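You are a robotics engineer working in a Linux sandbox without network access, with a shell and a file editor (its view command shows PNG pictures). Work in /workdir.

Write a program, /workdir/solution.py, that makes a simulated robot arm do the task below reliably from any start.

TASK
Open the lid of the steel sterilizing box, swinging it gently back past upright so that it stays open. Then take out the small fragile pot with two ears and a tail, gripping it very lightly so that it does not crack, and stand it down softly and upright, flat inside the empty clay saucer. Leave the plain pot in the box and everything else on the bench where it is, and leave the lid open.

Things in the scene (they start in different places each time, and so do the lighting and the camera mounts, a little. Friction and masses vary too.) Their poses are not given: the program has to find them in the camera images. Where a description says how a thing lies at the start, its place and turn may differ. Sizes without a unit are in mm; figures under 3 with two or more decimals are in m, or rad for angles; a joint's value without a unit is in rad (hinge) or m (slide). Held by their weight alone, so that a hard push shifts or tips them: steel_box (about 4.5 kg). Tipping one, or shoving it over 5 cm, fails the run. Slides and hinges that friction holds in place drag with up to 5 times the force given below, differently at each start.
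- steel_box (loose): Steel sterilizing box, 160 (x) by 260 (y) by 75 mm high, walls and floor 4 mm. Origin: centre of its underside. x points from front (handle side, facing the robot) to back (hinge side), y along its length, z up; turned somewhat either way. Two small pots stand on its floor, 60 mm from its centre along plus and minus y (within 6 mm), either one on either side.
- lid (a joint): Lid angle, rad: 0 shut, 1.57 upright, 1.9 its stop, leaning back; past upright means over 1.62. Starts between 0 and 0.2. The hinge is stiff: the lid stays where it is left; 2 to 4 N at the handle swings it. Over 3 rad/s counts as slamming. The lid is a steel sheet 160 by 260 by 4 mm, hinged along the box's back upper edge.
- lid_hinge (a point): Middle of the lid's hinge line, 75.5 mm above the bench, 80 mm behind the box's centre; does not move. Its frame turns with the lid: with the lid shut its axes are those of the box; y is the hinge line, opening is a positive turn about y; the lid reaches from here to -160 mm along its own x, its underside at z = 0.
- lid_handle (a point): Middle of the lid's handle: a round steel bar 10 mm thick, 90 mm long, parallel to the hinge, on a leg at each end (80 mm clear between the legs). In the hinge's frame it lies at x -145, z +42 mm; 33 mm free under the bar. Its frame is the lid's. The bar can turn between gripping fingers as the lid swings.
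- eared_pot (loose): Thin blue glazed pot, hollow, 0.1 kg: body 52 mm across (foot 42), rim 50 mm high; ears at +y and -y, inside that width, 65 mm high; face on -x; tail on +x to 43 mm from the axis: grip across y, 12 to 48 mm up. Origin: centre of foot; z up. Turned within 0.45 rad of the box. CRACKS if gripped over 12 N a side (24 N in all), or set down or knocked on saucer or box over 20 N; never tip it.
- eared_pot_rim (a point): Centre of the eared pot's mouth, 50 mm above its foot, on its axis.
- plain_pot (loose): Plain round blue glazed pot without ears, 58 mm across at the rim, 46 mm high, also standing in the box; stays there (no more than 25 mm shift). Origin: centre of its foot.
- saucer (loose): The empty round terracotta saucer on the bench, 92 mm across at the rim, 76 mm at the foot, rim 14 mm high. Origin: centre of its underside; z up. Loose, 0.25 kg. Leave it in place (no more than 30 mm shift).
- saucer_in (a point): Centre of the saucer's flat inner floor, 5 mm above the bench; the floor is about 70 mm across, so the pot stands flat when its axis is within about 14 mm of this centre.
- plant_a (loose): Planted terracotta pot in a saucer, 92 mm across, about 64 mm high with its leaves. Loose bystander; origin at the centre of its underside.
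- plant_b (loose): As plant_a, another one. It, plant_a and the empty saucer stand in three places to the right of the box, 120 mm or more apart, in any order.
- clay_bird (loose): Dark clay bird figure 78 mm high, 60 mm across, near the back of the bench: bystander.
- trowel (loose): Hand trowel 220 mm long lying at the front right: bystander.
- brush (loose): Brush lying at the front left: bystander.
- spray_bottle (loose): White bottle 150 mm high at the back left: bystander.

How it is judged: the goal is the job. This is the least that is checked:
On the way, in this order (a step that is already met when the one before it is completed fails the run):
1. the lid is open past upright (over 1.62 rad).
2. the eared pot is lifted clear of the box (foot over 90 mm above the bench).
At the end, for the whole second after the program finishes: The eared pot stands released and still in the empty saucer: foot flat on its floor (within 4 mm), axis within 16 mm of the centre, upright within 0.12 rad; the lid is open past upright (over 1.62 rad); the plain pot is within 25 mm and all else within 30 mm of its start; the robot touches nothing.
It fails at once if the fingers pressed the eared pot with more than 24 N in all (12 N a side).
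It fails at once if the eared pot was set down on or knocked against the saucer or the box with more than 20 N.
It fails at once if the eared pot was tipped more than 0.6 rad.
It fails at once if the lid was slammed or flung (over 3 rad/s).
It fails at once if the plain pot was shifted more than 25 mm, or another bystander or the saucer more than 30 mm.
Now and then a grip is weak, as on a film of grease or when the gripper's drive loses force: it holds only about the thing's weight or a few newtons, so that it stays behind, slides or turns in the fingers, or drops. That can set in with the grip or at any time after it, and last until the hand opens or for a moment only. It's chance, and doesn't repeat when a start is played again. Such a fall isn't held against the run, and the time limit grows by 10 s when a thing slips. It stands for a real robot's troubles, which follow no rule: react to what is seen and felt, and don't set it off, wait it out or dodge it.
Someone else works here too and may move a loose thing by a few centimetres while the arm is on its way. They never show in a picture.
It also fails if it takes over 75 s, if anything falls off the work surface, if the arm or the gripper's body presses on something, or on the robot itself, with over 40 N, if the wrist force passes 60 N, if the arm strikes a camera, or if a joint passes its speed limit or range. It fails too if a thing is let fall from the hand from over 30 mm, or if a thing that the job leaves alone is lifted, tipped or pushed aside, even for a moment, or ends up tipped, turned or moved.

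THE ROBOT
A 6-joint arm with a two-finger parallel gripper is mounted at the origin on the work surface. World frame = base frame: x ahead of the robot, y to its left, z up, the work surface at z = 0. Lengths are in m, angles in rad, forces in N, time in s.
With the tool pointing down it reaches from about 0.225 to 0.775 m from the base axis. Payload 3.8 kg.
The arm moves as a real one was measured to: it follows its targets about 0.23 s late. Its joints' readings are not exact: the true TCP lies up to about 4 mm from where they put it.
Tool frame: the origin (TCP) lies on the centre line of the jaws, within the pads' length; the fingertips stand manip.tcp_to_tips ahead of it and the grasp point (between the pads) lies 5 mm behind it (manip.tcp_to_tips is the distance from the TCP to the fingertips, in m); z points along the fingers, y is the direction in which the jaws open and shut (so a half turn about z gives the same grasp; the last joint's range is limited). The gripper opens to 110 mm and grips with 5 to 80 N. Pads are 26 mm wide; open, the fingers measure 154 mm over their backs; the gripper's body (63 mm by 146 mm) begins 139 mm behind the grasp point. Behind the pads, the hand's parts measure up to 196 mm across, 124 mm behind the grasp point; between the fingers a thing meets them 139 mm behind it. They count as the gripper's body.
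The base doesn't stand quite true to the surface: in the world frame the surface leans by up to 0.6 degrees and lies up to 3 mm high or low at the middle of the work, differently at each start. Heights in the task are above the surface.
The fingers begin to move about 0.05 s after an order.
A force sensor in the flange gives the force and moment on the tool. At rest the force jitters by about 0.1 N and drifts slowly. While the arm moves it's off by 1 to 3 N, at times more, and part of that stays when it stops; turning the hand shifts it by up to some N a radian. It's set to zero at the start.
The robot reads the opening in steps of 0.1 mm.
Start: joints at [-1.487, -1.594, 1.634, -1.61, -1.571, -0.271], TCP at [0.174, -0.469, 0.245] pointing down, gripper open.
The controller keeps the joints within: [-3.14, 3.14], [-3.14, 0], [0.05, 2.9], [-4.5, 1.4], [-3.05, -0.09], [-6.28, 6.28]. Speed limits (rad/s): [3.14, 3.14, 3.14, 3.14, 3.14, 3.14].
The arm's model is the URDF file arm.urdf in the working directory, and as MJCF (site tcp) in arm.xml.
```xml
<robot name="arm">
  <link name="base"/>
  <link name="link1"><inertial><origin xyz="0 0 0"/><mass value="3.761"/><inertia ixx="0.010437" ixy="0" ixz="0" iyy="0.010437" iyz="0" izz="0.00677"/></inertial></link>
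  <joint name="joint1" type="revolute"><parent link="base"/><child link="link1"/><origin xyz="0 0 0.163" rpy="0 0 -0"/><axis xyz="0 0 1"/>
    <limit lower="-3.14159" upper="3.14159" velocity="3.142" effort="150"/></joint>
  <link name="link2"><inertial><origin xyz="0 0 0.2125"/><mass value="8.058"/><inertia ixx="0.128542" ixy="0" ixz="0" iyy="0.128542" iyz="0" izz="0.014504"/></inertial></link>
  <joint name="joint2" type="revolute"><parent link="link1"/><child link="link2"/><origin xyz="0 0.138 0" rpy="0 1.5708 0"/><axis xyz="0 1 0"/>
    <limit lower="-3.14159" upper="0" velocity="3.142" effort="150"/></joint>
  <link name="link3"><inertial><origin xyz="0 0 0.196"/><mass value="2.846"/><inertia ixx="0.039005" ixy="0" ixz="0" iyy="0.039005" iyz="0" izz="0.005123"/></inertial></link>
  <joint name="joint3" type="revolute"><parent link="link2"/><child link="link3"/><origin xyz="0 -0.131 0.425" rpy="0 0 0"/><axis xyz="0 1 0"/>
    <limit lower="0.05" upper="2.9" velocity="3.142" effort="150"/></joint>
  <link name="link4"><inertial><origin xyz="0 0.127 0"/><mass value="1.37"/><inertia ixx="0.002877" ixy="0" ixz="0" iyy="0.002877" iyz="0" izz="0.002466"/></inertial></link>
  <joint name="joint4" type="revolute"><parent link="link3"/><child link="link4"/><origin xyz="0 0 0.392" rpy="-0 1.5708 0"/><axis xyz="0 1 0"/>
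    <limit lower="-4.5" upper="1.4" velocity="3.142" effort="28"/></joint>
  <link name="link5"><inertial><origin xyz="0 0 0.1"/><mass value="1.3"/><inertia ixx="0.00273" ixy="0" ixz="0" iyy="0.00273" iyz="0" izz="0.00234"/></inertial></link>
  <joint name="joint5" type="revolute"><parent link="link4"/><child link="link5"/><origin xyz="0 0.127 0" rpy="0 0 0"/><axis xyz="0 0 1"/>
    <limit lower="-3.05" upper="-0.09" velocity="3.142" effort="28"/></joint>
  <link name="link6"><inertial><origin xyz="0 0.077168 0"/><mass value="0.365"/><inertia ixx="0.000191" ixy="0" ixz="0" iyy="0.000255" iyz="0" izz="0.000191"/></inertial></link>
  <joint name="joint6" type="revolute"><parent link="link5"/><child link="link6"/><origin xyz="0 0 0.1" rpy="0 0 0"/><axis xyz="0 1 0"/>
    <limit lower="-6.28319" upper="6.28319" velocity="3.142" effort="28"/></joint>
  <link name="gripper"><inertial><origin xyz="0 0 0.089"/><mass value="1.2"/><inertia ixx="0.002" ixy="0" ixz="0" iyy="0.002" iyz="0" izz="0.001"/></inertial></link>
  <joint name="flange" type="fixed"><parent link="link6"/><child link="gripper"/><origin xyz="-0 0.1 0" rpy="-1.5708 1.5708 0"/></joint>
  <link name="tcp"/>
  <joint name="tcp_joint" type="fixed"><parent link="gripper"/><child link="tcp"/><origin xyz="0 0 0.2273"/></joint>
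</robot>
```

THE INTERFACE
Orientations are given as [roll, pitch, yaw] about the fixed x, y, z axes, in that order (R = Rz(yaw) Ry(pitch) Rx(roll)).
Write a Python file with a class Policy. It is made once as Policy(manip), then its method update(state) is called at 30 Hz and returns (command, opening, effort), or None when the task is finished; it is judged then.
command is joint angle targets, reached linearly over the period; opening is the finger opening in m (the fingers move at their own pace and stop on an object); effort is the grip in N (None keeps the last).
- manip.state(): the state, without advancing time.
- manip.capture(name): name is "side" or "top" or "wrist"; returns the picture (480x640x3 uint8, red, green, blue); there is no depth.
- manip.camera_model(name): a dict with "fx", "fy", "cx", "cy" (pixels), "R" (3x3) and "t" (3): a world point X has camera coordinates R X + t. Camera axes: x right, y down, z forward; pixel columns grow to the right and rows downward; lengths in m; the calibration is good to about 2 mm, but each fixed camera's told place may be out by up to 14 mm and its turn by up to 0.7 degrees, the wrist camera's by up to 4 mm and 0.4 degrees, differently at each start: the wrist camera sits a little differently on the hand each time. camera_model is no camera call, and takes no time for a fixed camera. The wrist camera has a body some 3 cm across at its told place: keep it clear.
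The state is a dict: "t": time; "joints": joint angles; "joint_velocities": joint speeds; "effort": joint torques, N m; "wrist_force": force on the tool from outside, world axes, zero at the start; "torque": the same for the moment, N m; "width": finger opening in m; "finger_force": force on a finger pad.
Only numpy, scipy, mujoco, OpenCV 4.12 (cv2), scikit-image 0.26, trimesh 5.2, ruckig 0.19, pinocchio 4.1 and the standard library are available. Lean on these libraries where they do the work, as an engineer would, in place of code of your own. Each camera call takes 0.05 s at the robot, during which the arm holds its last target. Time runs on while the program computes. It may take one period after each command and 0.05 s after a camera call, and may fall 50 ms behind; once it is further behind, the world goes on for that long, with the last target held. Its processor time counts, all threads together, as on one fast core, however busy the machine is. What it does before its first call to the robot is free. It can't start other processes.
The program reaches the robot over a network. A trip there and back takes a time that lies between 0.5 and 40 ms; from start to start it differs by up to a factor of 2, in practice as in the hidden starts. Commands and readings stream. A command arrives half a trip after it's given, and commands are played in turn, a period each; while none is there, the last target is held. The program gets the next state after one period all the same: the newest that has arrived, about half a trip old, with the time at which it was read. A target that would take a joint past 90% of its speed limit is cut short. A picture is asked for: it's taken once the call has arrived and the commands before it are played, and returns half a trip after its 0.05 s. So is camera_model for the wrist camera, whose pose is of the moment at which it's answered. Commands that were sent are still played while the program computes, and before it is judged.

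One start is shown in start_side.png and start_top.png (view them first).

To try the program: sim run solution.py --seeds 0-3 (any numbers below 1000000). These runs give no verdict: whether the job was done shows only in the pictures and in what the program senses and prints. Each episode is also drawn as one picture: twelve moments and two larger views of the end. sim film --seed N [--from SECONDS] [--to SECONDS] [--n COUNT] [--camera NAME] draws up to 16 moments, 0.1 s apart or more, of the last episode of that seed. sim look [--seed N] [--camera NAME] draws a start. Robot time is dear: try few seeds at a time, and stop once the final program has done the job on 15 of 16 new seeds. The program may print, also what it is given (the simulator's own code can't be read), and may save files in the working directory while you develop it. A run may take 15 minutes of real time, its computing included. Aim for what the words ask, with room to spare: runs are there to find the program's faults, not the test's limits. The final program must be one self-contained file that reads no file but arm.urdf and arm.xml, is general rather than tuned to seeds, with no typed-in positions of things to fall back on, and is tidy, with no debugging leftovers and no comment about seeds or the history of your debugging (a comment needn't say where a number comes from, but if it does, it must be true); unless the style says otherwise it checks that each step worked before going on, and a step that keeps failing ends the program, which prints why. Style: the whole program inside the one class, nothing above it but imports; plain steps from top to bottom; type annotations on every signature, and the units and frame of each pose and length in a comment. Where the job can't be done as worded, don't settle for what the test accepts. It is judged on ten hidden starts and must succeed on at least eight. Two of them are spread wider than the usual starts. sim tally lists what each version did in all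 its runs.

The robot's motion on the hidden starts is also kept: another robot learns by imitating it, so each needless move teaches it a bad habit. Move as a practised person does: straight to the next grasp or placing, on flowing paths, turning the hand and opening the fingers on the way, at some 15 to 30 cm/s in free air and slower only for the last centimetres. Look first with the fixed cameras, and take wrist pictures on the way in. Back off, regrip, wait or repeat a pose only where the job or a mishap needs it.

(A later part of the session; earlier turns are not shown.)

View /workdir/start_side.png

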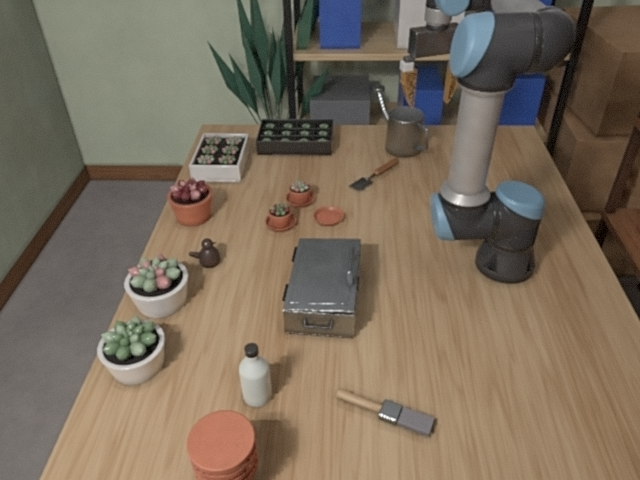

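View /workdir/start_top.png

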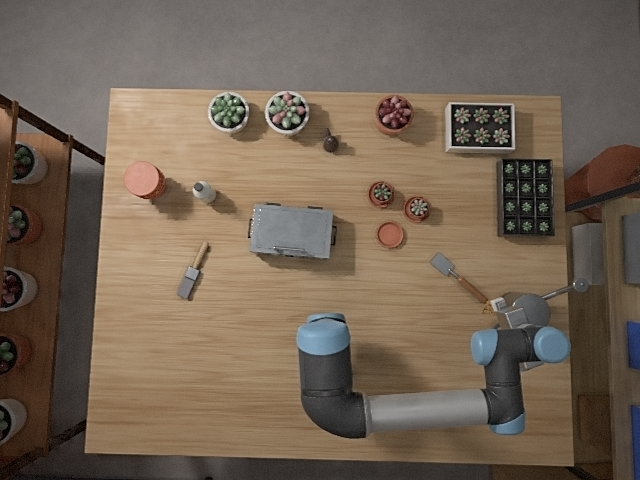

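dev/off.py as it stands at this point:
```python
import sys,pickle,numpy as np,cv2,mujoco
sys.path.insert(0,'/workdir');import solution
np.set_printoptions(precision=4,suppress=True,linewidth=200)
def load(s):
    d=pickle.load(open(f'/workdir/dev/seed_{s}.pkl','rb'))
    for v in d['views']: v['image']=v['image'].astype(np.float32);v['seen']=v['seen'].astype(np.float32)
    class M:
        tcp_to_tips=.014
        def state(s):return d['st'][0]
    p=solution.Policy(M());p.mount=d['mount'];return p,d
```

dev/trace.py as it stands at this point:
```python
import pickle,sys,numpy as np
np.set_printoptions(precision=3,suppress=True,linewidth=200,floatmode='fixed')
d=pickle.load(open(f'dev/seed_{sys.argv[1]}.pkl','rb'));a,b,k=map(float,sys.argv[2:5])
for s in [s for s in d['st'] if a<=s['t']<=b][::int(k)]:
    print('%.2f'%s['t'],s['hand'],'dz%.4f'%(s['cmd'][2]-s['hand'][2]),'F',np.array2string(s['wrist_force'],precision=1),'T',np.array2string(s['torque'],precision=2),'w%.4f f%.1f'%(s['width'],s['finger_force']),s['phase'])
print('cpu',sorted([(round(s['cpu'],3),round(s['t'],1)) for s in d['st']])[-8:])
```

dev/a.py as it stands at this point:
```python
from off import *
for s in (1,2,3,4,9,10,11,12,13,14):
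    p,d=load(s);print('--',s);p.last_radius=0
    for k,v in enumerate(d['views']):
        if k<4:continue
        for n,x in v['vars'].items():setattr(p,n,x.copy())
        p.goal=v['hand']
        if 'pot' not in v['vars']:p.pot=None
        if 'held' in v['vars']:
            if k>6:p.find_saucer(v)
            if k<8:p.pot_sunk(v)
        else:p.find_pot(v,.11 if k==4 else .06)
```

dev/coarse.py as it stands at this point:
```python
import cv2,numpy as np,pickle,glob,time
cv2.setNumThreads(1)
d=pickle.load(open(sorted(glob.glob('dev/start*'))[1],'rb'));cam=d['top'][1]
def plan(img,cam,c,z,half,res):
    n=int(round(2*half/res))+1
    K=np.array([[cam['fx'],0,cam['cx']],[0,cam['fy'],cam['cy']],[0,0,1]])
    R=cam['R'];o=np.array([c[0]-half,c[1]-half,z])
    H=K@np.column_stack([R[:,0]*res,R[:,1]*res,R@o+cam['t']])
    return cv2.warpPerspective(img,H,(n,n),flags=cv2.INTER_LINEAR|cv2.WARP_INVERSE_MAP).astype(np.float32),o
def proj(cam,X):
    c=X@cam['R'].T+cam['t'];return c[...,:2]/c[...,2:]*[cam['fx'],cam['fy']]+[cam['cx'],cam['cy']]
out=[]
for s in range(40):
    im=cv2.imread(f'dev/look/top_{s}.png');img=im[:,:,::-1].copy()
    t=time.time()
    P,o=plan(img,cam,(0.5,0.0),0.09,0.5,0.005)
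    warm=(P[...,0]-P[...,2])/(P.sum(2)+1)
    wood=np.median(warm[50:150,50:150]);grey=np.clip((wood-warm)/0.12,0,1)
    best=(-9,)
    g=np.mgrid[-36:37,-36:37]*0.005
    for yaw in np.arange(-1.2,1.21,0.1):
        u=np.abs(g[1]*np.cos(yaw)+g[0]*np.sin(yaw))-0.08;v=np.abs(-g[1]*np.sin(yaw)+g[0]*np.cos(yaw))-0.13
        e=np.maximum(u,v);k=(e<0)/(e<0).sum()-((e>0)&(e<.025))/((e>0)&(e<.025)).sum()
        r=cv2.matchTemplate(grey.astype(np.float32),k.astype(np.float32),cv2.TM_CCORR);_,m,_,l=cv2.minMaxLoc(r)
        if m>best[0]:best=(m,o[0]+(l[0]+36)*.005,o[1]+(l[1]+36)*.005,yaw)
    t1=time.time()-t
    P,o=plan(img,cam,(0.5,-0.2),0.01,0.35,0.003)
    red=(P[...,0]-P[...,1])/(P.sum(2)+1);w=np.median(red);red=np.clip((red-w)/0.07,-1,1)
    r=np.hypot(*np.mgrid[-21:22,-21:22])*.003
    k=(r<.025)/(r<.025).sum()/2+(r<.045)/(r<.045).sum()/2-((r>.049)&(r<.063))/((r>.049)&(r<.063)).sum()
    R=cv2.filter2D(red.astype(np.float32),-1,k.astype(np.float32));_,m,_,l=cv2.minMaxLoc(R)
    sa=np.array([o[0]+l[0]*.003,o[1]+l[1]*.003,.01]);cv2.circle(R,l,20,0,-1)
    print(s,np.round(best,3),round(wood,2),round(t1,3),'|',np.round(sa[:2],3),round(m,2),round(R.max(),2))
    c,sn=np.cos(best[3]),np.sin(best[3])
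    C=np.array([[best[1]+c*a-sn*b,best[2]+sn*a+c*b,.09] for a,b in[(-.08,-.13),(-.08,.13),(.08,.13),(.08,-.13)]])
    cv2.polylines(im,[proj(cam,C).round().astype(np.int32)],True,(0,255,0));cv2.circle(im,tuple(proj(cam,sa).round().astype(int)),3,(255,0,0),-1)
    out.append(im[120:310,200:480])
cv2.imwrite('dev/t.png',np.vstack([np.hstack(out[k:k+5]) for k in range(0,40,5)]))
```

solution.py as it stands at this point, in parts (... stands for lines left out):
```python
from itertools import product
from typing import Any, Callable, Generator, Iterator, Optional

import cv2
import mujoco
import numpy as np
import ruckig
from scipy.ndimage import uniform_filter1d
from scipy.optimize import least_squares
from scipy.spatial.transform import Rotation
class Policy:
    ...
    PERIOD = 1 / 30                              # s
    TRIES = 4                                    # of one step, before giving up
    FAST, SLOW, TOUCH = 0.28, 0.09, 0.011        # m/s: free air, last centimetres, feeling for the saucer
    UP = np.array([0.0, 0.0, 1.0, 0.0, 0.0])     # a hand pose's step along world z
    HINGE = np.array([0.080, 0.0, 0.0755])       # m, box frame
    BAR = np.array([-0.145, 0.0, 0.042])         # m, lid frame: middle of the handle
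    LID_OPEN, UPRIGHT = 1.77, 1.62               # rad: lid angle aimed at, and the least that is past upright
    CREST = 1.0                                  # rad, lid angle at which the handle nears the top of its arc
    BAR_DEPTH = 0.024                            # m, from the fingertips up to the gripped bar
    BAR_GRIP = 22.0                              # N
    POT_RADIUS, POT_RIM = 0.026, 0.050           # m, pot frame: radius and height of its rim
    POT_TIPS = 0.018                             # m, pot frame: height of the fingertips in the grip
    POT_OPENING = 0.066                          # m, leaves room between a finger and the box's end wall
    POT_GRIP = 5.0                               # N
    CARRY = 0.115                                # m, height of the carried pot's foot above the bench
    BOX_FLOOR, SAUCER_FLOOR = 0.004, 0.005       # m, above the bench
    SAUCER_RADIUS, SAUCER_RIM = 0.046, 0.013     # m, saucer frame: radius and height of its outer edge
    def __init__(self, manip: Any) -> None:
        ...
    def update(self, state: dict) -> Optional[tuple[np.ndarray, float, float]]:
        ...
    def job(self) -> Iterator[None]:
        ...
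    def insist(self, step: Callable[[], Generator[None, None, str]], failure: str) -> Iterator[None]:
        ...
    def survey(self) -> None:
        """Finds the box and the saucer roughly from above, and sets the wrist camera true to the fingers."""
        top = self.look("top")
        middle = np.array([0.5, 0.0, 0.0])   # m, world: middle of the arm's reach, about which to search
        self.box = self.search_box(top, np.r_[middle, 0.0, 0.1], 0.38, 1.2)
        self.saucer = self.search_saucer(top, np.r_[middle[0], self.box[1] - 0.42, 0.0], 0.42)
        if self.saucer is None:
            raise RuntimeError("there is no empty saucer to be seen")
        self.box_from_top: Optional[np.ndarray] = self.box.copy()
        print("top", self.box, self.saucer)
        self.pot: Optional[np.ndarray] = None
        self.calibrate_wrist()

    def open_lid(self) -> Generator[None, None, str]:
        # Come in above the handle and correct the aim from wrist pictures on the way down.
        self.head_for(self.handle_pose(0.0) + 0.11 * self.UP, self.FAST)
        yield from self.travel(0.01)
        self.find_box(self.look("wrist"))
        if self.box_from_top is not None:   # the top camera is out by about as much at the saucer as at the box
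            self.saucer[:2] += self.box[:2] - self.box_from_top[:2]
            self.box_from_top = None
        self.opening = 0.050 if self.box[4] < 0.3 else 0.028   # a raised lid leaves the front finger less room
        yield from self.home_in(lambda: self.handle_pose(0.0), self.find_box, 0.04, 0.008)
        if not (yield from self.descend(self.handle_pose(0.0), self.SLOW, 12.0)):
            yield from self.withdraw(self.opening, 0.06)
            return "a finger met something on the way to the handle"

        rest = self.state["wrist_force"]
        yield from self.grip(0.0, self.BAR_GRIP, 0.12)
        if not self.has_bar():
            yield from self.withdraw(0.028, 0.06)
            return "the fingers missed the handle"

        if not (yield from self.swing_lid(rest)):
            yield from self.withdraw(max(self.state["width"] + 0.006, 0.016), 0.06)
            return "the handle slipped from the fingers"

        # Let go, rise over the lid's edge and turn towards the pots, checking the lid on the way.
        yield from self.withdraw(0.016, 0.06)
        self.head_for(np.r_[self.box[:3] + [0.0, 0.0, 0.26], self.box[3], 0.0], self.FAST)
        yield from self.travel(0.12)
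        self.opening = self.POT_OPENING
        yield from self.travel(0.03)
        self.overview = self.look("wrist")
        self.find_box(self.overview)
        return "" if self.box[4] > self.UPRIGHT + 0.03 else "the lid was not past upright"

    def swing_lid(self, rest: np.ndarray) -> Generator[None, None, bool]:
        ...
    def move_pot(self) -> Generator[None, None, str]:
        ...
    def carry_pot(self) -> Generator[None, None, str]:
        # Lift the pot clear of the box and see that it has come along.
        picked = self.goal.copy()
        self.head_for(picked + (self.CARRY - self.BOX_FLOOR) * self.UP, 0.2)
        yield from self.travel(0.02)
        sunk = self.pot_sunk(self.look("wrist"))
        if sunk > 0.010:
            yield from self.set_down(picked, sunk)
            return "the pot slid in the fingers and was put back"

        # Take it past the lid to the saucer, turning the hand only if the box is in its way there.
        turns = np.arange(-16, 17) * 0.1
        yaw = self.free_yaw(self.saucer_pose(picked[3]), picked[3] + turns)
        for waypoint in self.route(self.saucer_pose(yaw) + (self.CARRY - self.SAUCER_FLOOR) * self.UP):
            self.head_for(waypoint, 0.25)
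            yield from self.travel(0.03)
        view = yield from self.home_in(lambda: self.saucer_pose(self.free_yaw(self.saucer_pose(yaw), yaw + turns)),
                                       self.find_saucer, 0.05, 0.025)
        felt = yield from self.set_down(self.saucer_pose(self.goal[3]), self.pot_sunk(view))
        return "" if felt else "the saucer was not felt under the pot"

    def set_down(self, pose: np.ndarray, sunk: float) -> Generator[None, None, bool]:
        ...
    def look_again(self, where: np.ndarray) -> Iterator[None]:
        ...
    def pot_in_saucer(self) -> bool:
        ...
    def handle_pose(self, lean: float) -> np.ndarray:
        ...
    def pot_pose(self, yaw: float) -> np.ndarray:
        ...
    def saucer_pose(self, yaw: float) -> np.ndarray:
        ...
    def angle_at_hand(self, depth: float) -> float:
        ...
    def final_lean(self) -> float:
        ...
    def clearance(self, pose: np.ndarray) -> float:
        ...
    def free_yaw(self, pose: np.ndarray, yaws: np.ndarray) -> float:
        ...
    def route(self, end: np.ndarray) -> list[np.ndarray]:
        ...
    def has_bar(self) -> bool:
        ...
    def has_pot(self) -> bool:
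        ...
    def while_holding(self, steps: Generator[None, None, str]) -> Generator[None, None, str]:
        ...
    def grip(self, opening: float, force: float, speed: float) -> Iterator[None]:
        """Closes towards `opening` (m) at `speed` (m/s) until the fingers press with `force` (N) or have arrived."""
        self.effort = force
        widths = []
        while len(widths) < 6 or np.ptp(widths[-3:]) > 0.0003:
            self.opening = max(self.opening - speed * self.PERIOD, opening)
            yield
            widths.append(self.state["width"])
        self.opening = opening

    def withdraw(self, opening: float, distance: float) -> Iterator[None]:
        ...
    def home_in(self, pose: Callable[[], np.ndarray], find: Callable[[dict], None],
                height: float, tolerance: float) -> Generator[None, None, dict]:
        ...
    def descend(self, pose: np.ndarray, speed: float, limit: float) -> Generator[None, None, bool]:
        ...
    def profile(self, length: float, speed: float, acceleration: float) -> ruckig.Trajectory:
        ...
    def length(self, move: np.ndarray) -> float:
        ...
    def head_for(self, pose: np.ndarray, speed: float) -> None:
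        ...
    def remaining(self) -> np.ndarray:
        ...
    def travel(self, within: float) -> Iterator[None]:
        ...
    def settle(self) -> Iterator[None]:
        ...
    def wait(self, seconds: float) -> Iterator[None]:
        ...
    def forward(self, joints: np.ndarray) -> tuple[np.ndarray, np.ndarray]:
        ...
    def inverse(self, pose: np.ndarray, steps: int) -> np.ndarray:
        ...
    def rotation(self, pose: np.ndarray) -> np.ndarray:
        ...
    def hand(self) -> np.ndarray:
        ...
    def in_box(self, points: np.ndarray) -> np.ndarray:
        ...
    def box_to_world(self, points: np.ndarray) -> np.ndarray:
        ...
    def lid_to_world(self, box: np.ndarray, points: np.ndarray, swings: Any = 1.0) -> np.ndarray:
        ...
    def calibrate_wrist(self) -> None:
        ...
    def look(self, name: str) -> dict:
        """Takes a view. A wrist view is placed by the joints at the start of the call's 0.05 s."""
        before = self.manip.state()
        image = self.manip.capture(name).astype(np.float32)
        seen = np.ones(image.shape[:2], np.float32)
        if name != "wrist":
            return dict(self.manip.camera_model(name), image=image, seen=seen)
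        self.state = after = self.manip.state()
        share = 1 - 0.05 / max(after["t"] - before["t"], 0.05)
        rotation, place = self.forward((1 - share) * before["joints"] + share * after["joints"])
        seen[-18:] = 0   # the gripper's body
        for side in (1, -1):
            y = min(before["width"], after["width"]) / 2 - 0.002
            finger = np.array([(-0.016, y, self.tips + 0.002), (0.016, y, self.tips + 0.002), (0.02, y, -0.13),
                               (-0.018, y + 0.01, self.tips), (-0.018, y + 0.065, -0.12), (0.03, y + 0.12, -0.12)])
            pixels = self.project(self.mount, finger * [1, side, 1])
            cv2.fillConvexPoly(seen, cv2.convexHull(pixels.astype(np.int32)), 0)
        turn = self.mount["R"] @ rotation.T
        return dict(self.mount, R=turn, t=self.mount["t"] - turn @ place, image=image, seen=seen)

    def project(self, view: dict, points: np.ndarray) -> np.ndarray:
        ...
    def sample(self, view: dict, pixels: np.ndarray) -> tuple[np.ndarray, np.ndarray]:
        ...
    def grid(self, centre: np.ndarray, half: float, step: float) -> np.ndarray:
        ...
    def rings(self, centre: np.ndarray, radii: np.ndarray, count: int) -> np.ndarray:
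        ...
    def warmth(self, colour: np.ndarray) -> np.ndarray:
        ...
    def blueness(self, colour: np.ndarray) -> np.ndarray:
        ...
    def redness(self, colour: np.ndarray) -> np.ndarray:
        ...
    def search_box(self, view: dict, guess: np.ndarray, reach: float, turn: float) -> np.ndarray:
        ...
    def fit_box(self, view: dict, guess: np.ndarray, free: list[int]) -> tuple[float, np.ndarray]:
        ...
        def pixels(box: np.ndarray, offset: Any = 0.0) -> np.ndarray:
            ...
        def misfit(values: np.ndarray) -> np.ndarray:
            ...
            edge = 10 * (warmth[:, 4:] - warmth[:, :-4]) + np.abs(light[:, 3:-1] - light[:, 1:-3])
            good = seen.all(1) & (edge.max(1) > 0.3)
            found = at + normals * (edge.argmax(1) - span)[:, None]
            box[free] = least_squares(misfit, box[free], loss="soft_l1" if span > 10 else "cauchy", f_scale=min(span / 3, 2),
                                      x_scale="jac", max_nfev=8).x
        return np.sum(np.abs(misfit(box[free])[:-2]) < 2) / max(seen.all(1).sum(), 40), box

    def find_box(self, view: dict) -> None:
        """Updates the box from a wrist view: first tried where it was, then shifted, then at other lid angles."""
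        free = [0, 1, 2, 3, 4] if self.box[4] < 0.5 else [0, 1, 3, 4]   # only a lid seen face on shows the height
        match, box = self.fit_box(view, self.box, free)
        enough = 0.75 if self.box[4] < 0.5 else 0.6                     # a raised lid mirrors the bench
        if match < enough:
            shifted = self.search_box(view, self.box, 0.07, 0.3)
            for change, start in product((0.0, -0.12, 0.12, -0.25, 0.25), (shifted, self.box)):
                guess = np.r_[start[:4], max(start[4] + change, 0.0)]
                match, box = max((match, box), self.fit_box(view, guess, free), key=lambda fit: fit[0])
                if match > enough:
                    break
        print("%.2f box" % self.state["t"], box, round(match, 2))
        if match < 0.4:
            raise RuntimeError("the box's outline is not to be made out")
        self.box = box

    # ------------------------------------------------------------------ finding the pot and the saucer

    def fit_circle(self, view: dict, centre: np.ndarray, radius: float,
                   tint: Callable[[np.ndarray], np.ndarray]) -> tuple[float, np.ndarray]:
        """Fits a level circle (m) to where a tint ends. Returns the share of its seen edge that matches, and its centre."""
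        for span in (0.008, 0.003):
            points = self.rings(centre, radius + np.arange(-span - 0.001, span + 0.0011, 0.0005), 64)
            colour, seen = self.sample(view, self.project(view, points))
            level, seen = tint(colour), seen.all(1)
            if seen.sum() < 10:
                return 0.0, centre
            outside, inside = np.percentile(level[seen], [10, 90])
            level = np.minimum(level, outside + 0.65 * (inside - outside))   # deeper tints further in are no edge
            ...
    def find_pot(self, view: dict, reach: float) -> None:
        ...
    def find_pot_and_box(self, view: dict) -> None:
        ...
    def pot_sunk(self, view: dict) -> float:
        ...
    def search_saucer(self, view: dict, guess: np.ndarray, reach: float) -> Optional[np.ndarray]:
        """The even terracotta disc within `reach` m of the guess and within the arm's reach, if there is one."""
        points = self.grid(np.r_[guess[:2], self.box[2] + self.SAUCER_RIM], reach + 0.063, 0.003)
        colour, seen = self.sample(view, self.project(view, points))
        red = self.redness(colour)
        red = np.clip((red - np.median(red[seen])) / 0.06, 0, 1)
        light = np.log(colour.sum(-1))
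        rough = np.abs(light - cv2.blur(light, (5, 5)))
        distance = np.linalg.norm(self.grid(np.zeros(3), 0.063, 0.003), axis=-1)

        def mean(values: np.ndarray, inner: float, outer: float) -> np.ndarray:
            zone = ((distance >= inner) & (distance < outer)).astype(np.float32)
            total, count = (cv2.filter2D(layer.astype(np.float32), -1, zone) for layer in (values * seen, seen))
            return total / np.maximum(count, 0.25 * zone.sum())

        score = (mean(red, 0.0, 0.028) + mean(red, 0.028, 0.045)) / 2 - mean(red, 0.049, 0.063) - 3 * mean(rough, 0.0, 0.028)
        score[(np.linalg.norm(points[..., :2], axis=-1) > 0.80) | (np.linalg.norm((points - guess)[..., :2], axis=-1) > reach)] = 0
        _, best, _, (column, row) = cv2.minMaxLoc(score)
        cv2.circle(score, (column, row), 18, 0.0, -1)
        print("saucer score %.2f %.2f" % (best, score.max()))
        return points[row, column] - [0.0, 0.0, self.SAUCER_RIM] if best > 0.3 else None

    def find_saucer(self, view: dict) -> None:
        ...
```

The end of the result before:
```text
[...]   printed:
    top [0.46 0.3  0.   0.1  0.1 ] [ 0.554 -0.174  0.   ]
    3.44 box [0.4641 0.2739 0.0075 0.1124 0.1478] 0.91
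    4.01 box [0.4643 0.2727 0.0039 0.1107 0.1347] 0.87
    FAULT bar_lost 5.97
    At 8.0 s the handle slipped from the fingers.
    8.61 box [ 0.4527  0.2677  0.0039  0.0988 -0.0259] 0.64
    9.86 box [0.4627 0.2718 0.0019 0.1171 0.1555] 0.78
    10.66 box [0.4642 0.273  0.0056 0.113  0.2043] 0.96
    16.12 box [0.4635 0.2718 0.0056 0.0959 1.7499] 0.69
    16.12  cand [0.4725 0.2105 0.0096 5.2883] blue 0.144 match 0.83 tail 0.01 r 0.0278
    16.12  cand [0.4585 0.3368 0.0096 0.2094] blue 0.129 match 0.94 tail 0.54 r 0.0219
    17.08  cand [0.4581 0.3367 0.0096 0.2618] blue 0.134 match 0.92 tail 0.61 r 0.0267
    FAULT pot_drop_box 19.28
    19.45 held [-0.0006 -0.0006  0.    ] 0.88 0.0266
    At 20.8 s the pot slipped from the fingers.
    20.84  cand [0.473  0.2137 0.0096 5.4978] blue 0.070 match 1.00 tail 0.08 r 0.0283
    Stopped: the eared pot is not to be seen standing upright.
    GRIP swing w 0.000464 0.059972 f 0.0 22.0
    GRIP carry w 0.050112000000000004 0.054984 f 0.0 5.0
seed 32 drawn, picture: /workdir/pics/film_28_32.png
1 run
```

```bash
cd /workdir; python - <<'E'
import sys;sys.path.insert(0,'dev')
from off import *
o=[]
for s,ks in((31,[4,5]),(32,[4,5,6,7,9,10]),(30,[7])):
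    p,d=load(s)
    for k in ks:
        v=d['views'][k];im=v['image'][:,:,::-1].astype(np.uint8).copy();C=np.array([[0,-.13,.004],[0,.13,.004],[-.16,.13,.004],[-.16,-.13,.004]])
        b=v['vars']['box'];print(s,k,b,v['hand'])
        cv2.polylines(im,[(16*p.project(v,p.lid_to_world(b,C))).round().astype(np.int32)],True,(0,255,0),1,cv2.LINE_AA,4);cv2.putText(im,f'{s}/{k}',(5,20),0,.7,(0,0,255),2);o.append(im)
cv2.imwrite('dev/s.png',np.vstack([np.hstack(o[k:k+3]) for k in(0,3,6)]))
E
python dev/trace.py 32 5.8 8.1 3 | cut -c1-150
```

View /workdir/dev/s.png

```text
31 4 [ 0.5138  0.0361  0.0027 -0.024   0.9299] [0.5657 0.0347 0.3027 1.5467 0.066 ]
31 5 [ 0.5139  0.0356  0.0027 -0.0226  0.9953] [0.5461 0.0351 0.2868 1.5476 0.0006]
32 4 [0.4643 0.2727 0.0039 0.1107 1.0748] [0.5368 0.2809 0.3057 1.6815 0.0746]
32 5 [ 0.4527  0.2677  0.0039  0.0988 -0.0259] [0.4142 0.2651 0.1856 1.6722 0.0004]
32 6 [0.4627 0.2718 0.0019 0.1171 0.1555] [ 0.4054  0.265   0.1701  1.6868 -0.0001]
32 7 [0.4642 0.273  0.0056 0.113  1.77  ] [0.5108 0.2785 0.2674 0.5707 0.0551]
32 9 [0.4635 0.2718 0.0056 0.0959 1.7499] [ 0.4587  0.337   0.1067  0.2618 -0.    ]
32 10 [0.4635 0.2718 0.0056 0.0959 1.7499] [0.4591 0.3333 0.1797 0.2619 0.    ]
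30 7 [ 0.4821  0.1169 -0.0013 -0.0048  1.7711] [ 0.4864  0.1811  0.1784 -0.3665  0.0001]
5.81 [0.406 0.266 0.131 1.682 0.003] dz0.0106 F [-1.8  0.4 -8.6] T [0.33 0.29 0.06] w0.0071 f22.0 insist/open_lid/swing_lid
5.91 [0.407 0.266 0.133 1.682 0.005] dz0.0168 F [  0.4   1.5 -10.6] T [ 0.46 -0.45  0.05] w0.0071 f22.0 insist/open_lid/swing_lid
6.01 [0.409 0.267 0.138 1.682 0.009] dz0.0231 F [  0.8   1.5 -11.5] T [ 0.42 -0.55  0.05] w0.0071 f22.0 insist/open_lid/swing_lid
6.11 [0.413 0.267 0.145 1.682 0.015] dz0.0277 F [-0.2  0.1  0.3] T [ 0.02 -0.03  0.01] w0.0212 f0.0 insist/open_lid/swing_lid
6.21 [0.419 0.268 0.155 1.682 0.022] dz0.0294 F [-0.8 -0.7 -0.4] T [ 0.02 -0.01  0.02] w0.0528 f0.0 insist/open_lid/swing_lid
6.31 [0.427 0.269 0.166 1.682 0.032] dz0.0288 F [-1.4 -0.2  0.1] T [ 0.02 -0.06  0.03] w0.0592 f0.0 insist/open_lid/swing_lid
6.41 [0.436 0.270 0.176 1.682 0.043] dz0.0268 F [-0.4 -0.2  1.0] T [ 0.03 -0.10  0.01] w0.0599 f0.0 insist/open_lid/swing_lid
6.51 [0.447 0.271 0.187 1.682 0.055] dz0.0239 F [-1.6  0.1  0.4] T [ 0.03 -0.13  0.03] w0.0600 f0.0 insist/open_lid/swing_lid
6.61 [0.458 0.272 0.196 1.682 0.067] dz0.0206 F [-0.9 -0.2  0.7] T [ 0.03 -0.16  0.02] w0.0600 f0.0 insist/open_lid/swing_lid
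6.71 [0.471 0.274 0.205 1.682 0.079] dz0.0167 F [-0.9  0.5  0.6] T [ 0.04 -0.20  0.02] w0.0600 f0.0 insist/open_lid/swing_lid
6.81 [0.484 0.275 0.212 1.682 0.091] dz0.0124 F [ 0.2  0.3 -0.5] T [ 0.04 -0.23  0.01] w0.0600 f0.0 insist/open_lid/swing_lid
6.91 [0.498 0.277 0.218 1.682 0.104] dz0.0081 F [-0.9  0.6  0.9] T [ 0.06 -0.27  0.02] w0.0340 f0.0 insist/open_lid/swing_lid
7.01 [0.513 0.278 0.222 1.682 0.116] dz0.0038 F [-0.9 -0.0  0.1] T [ 0.06 -0.30  0.01] w0.0052 f0.0 insist/open_lid/swing_lid
7.11 [0.527 0.280 0.224 1.682 0.128] dz0.0012 F [-0.4 -0.7  0.3] T [ 0.06 -0.34  0.02] w0.0006 f0.0 insist/open_lid/swing_lid/settle
7.21 [0.540 0.281 0.225 1.681 0.138] dz0.0004 F [1.0 0.3 0.2] T [ 0.08 -0.56  0.01] w0.0005 f0.0 insist/open_lid/swing_lid/settle
7.31 [0.547 0.282 0.225 1.681 0.145] dz0.0003 F [ 0.5 -0.4  0.5] T [ 0.08 -0.50  0.01] w0.0005 f0.0 insist/open_lid/swing_lid/settle
7.41 [0.550 0.282 0.226 1.681 0.147] dz0.0001 F [-0.5 -0.3  0.3] T [ 0.07 -0.45  0.02] w0.0005 f0.0 insist/open_lid/withdraw/wait
7.51 [0.551 0.282 0.226 1.681 0.148] dz0.0001 F [-0.3 -0.3  0.5] T [ 0.07 -0.43  0.03] w0.0052 f0.0 insist/open_lid/withdraw/travel
7.61 [0.552 0.282 0.226 1.681 0.149] dz0.0022 F [-0.8 -0.2 -0.1] T [ 0.07 -0.42  0.02] w0.0147 f0.0 insist/open_lid/withdraw/travel
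7.71 [0.552 0.282 0.226 1.681 0.149] dz0.0104 F [-0.5 -0.1 -0.3] T [ 0.06 -0.41  0.02] w0.0159 f0.0 insist/open_lid/withdraw/travel
7.81 [0.553 0.283 0.228 1.681 0.150] dz0.0230 F [ 0.0 -0.0 -0.4] T [ 0.06 -0.40  0.01] w0.0160 f0.0 insist/open_lid/withdraw/travel
7.91 [0.554 0.283 0.234 1.681 0.150] dz0.0332 F [-0.5  0.5 -1.1] T [ 0.06 -0.41  0.02] w0.0160 f0.0 insist/open_lid/withdraw/travel
8.01 [0.555 0.283 0.244 1.682 0.150] dz0.0349 F [-0.5  0.5 -1.1] T [ 0.06 -0.41  0.02] w0.0160 f0.0 insist/open_lid/travel
cpu [(0.011, 9.8), (0.012, 3.9), (0.012, 10.6), (0.013, 3.4), (0.017, 20.8), (0.022, 16.1), (0.073, 0.0), (0.096, 8.5)]
```

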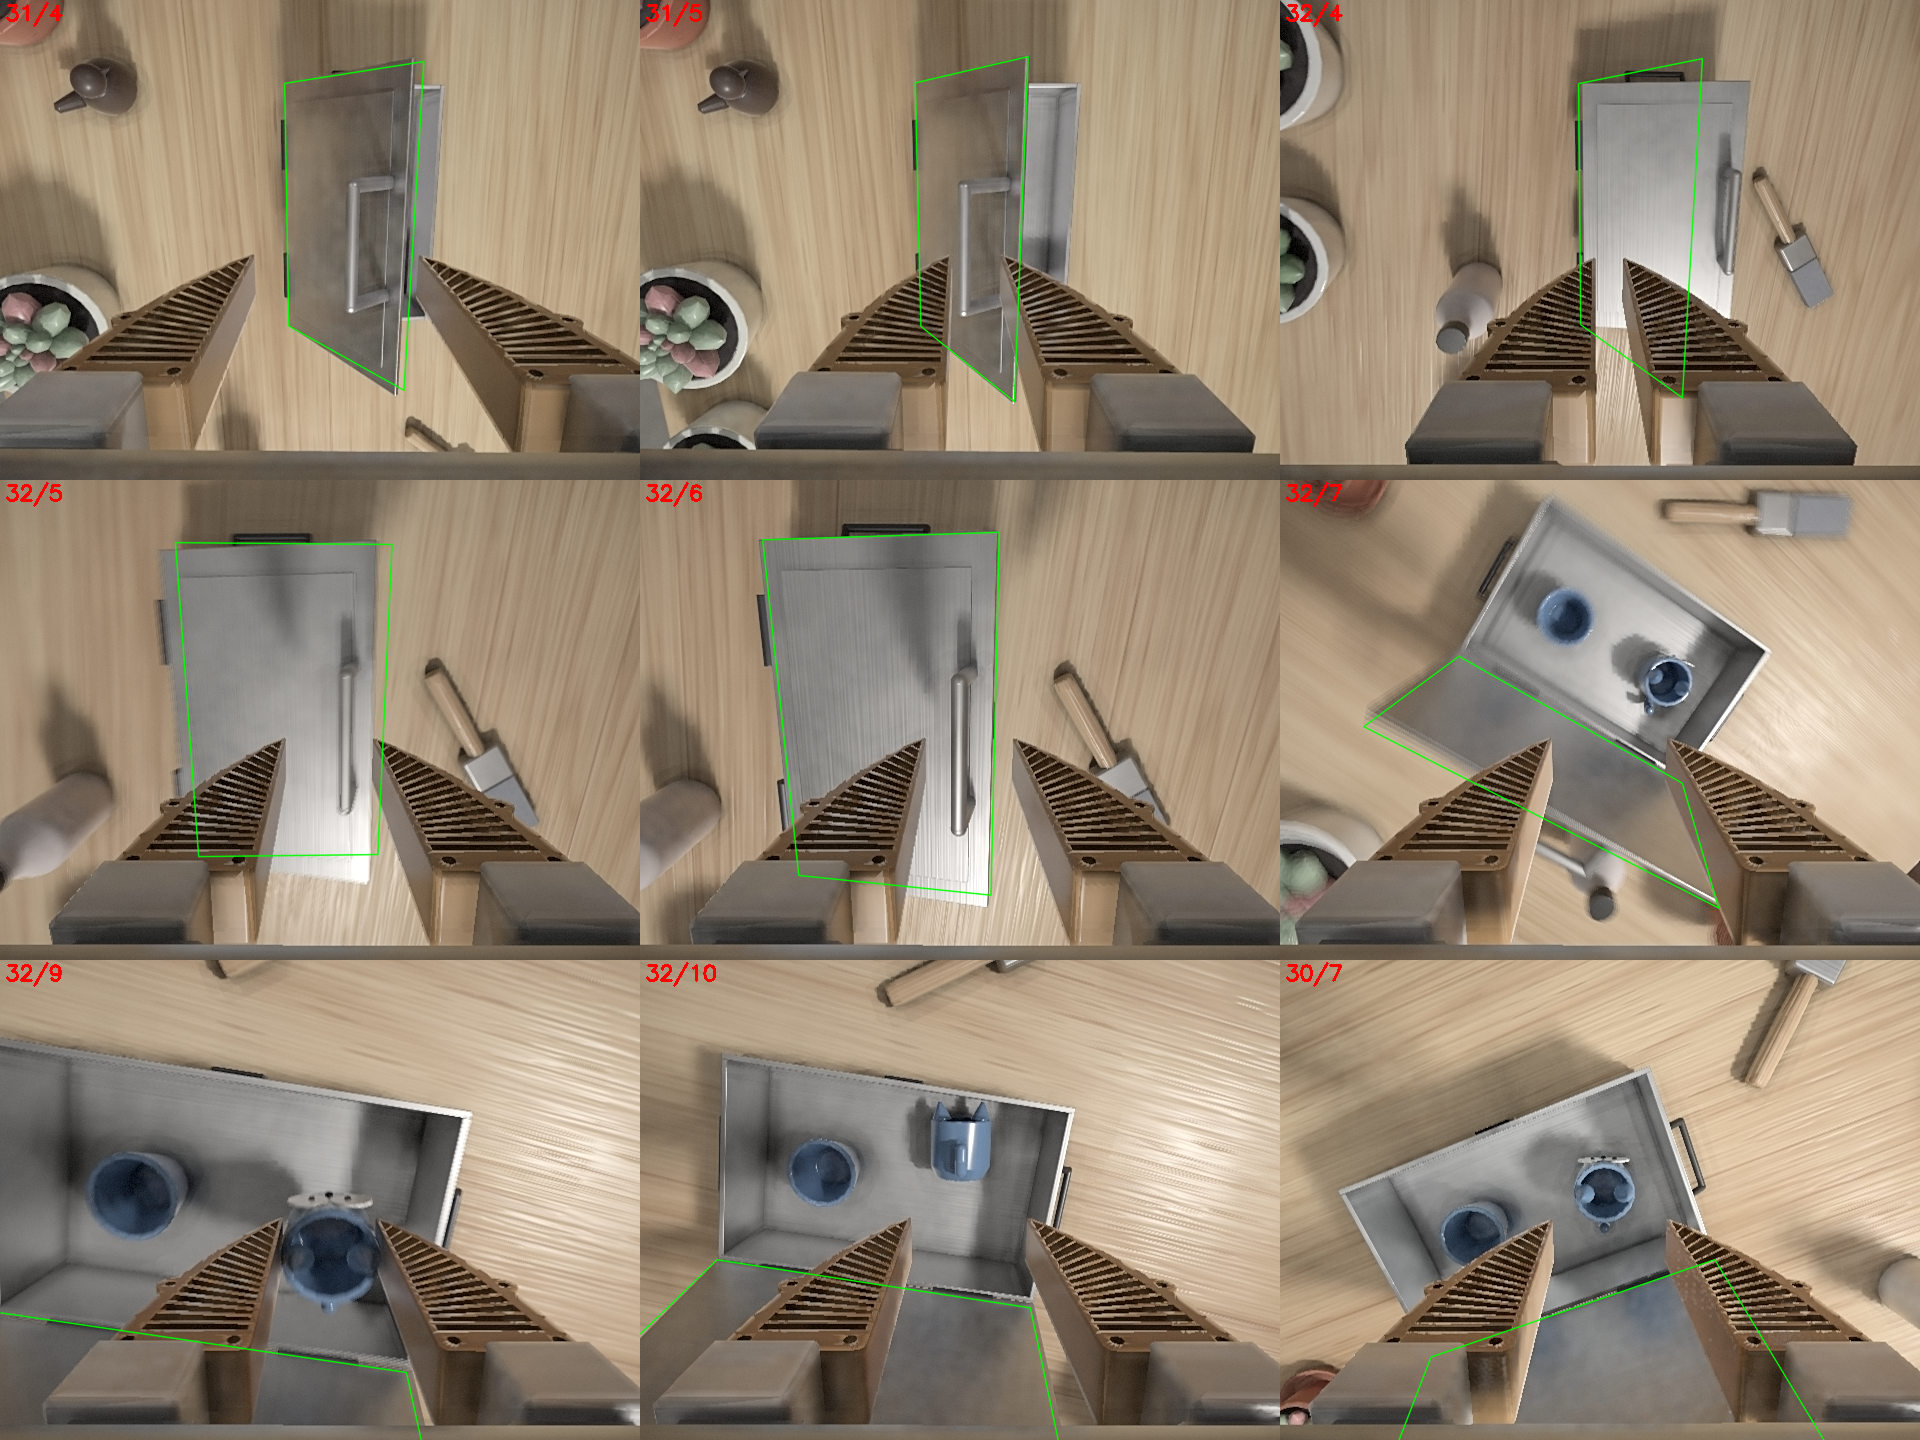

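```bash
cd /workdir; python - <<'E'
s=open('solution.py').read()
def rep(a,b):
    global s
    assert a in s,a
    s=s.replace(a,b)
a=s.index("    def find_box(self");b=s.index("    # ------------------------------------------------------------------ finding the pot")
s=s[:a]+'''    def find_box(self, view: dict) -> None:
        """Updates the box from a wrist view: tried first where it was, then shifted, then at other lid angles."""
        def guesses() -> Iterator[np.ndarray]:
            yield self.box
            shifted = self.search_box(view, self.box, 0.07, 0.3)
            yield shifted
            for angle in sorted(np.arange(0.0, 1.9, 0.12), key=lambda angle: abs(angle - self.box[4])):
                yield np.r_[self.box[:4], angle]
                yield np.r_[shifted[:4], angle]

        best, best_box = 0.0, self.box
        for guess in guesses():
            low = guess[4] < 0.5   # a low lid shows the box's height; a raised one mirrors the bench and matches less
            match, box = self.fit_box(view, guess, [0, 1, 2, 3, 4] if low else [0, 1, 3, 4])
            share = match / (0.75 if low else 0.58)
            if share > best:
                best, best_box = share, box
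            if best >= 1.0:
                break
        print("%.2f box" % self.state["t"], best_box, round(best, 2))
        if best < 0.7:
            raise RuntimeError("the box's outline is not to be made out")
        self.box = best_box

'''+s[b:]
rep("from itertools import product\n","")
rep('''        widths = []
        while len(widths) < 6 or np.ptp(widths[-3:]) > 0.0003:
            self.opening = max(self.opening - speed * self.PERIOD, opening)
            yield
            widths.append(self.state["width"])
        self.opening = opening
''','''        for _ in range(round(((self.opening - opening) / speed + 0.3) / self.PERIOD)):
            self.opening = max(self.opening - speed * self.PERIOD, opening)
            before = self.state["width"]
            yield
            if self.state["finger_force"] > 0.8 * force and before - self.state["width"] < 0.0003:
                break
        self.opening = opening
''')
rep("0.050 if self.box[4] < 0.3 else 0.028","0.045 if self.box[4] < 0.3 else 0.024")
rep("self.withdraw(0.028, 0.06)","self.withdraw(0.024, 0.06)")
rep("seen[-18:] = 0","seen[-42:] = 0")
rep("self.box[1] - 0.42, 0.0], 0.42)","self.box[1] - 0.48, 0.0], 0.5)")
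rep('''        if sunk > 0.010:
            yield from self.set_down(picked, sunk)
            return "the pot slid in the fingers and was put back"''','''        if sunk > 0.010 or self.state["finger_force"] < 0.5 * self.POT_GRIP:
            yield from self.set_down(picked, sunk)
            return "the grip on the pot was weak and it was put back"''')
open('solution.py','w').write(s)
E
cat > dev/a.py <<'E'
from off import *
import glob,re
for f in sorted(glob.glob('dev/seed_*.pkl')):
    s=int(re.findall(r'\d+',f)[0]);p,d=load(s);V=[v for v in d['views'] if 'held' in v['vars']]
    if V:p.box=V[0]['vars']['box'];print(s,np.round(p.in_box(V[0]['vars']['pot'][:3])[:2]*1000),end='; ')
p,d=load(1);v0=d['views'][0];print()
for s in range(40):
    v=dict(v0,image=cv2.imread(f'dev/look/top_{s}.png')[:,:,::-1].astype(np.float32));p.box=p.search_box(v,np.array([.5,0,0,0,.1]),.38,1.2)
    p.search_saucer(v,np.array([.5,p.box[1]-.48,0]),.5)
print()
p,d=load(32);v=d['views'][4];p.box=v['vars']['box'];p.find_box(v)
p,d=load(31);v=d['views'][5];p.box=v['vars']['box']+[.03,-.025,0,.1,0]
try:p.find_box(v)
except Exception as e:print(e)
for s in (22,23,24,25,26,27,28,29):
  p,d=load(s)
  for k in(2,3,4):
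    v=d['views'][k];b=v['vars']['box'];p.box=b.copy();p.find_box(v);t=p.box.copy()
    for a in (0,1.5,3,4.6):
        p.box=b+[.04*np.cos(a),.04*np.sin(a),0,.15*np.cos(2*a),0]
        try:p.find_box(v);e=p.box-t
        except RuntimeError:e=np.ones(5)
        if np.abs(e[:2]).max()>.005 or abs(e[4])>.06:print('BAD',s,k,a,e)
im=np.full((900,1900,3),255,np.uint8)
for j,s in enumerate((23,27,29)):
    S=load(s)[1]['st'];t=np.array([x['t'] for x in S]);P=np.array([x['hand'][:3] for x in S]);v=np.linalg.norm(np.gradient(P,t,axis=0),axis=1)
    for y,c in((v,(0,0,255)),(P[:,2],(255,0,0)),(np.array([x['width'] for x in S]),(0,150,0))):cv2.polylines(im,[np.c_[t*100,290+300*j-y*800].astype(np.int32)],False,c,1,cv2.LINE_AA)
    cv2.line(im,(0,290+300*j),(1900,290+300*j),0)
cv2.imwrite('dev/s.png',im)
E
python dev/a.py > dev/o.txt; head -1 dev/o.txt; grep "saucer score" dev/o.txt | awk '{printf "%s/%s ",$3,$4}'; echo; grep box dev/o.txt | head -3; grep BAD dev/o.txt
```

View /workdir/dev/s.png

```text
1 [ -0. -64.]; 10 [ -2. -56.]; 11 [-1. 62.]; 12 [  5. -56.]; 13 [  5. -55.]; 14 [ 1. 61.]; 2 [ -2. -59.]; 22 [-1. 66.]; 23 [  2. -62.]; 24 [  0. -54.]; 25 [ -3. -64.]; 26 [ 6. 59.]; 27 [ -5. -54.]; 28 [  0. -58.]; 29 [ -2. -65.]; 3 [  3. -63.]; 30 [ 3. 64.]; 32 [ 1. 65.]; 4 [  3. -60.]; 9 [ 3. 65.]; 
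0.71/0.09 0.68/0.10 0.68/0.09 0.64/0.02 0.68/0.09 0.74/0.04 0.63/0.08 0.63/0.05 0.76/0.08 0.55/0.03 0.65/0.06 0.67/0.04 0.58/0.08 0.67/0.10 0.69/0.07 0.66/0.12 0.69/0.12 0.69/0.07 0.64/0.09 0.78/0.04 0.66/0.06 0.73/0.10 0.75/0.13 0.70/0.08 0.67/0.11 0.72/0.04 0.63/0.05 0.70/0.08 0.74/0.08 0.75/0.10 0.72/0.18 0.58/0.09 0.64/0.13 0.79/0.11 0.68/0.09 0.65/0.13 0.67/0.10 0.69/0.08 0.74/0.13 0.54/0.12 
0.00 box [0.462  0.2689 0.0039 0.1129 0.6814] 1.04
0.00 box [ 0.4742  0.0291 -0.0044 -0.0313 -0.4787] 0.93
0.00 box [ 0.5585  0.1631 -0.002   0.551  -0.004 ] 1.24
BAD 24 2 4.6 [-0.     -0.0108  0.0057 -0.0159  0.0717]
BAD 24 4 3 [-0.0012  0.0002  0.      0.0215  0.2326]
BAD 26 4 3 [-0.001  -0.0004  0.     -0.0328  0.1166]
```

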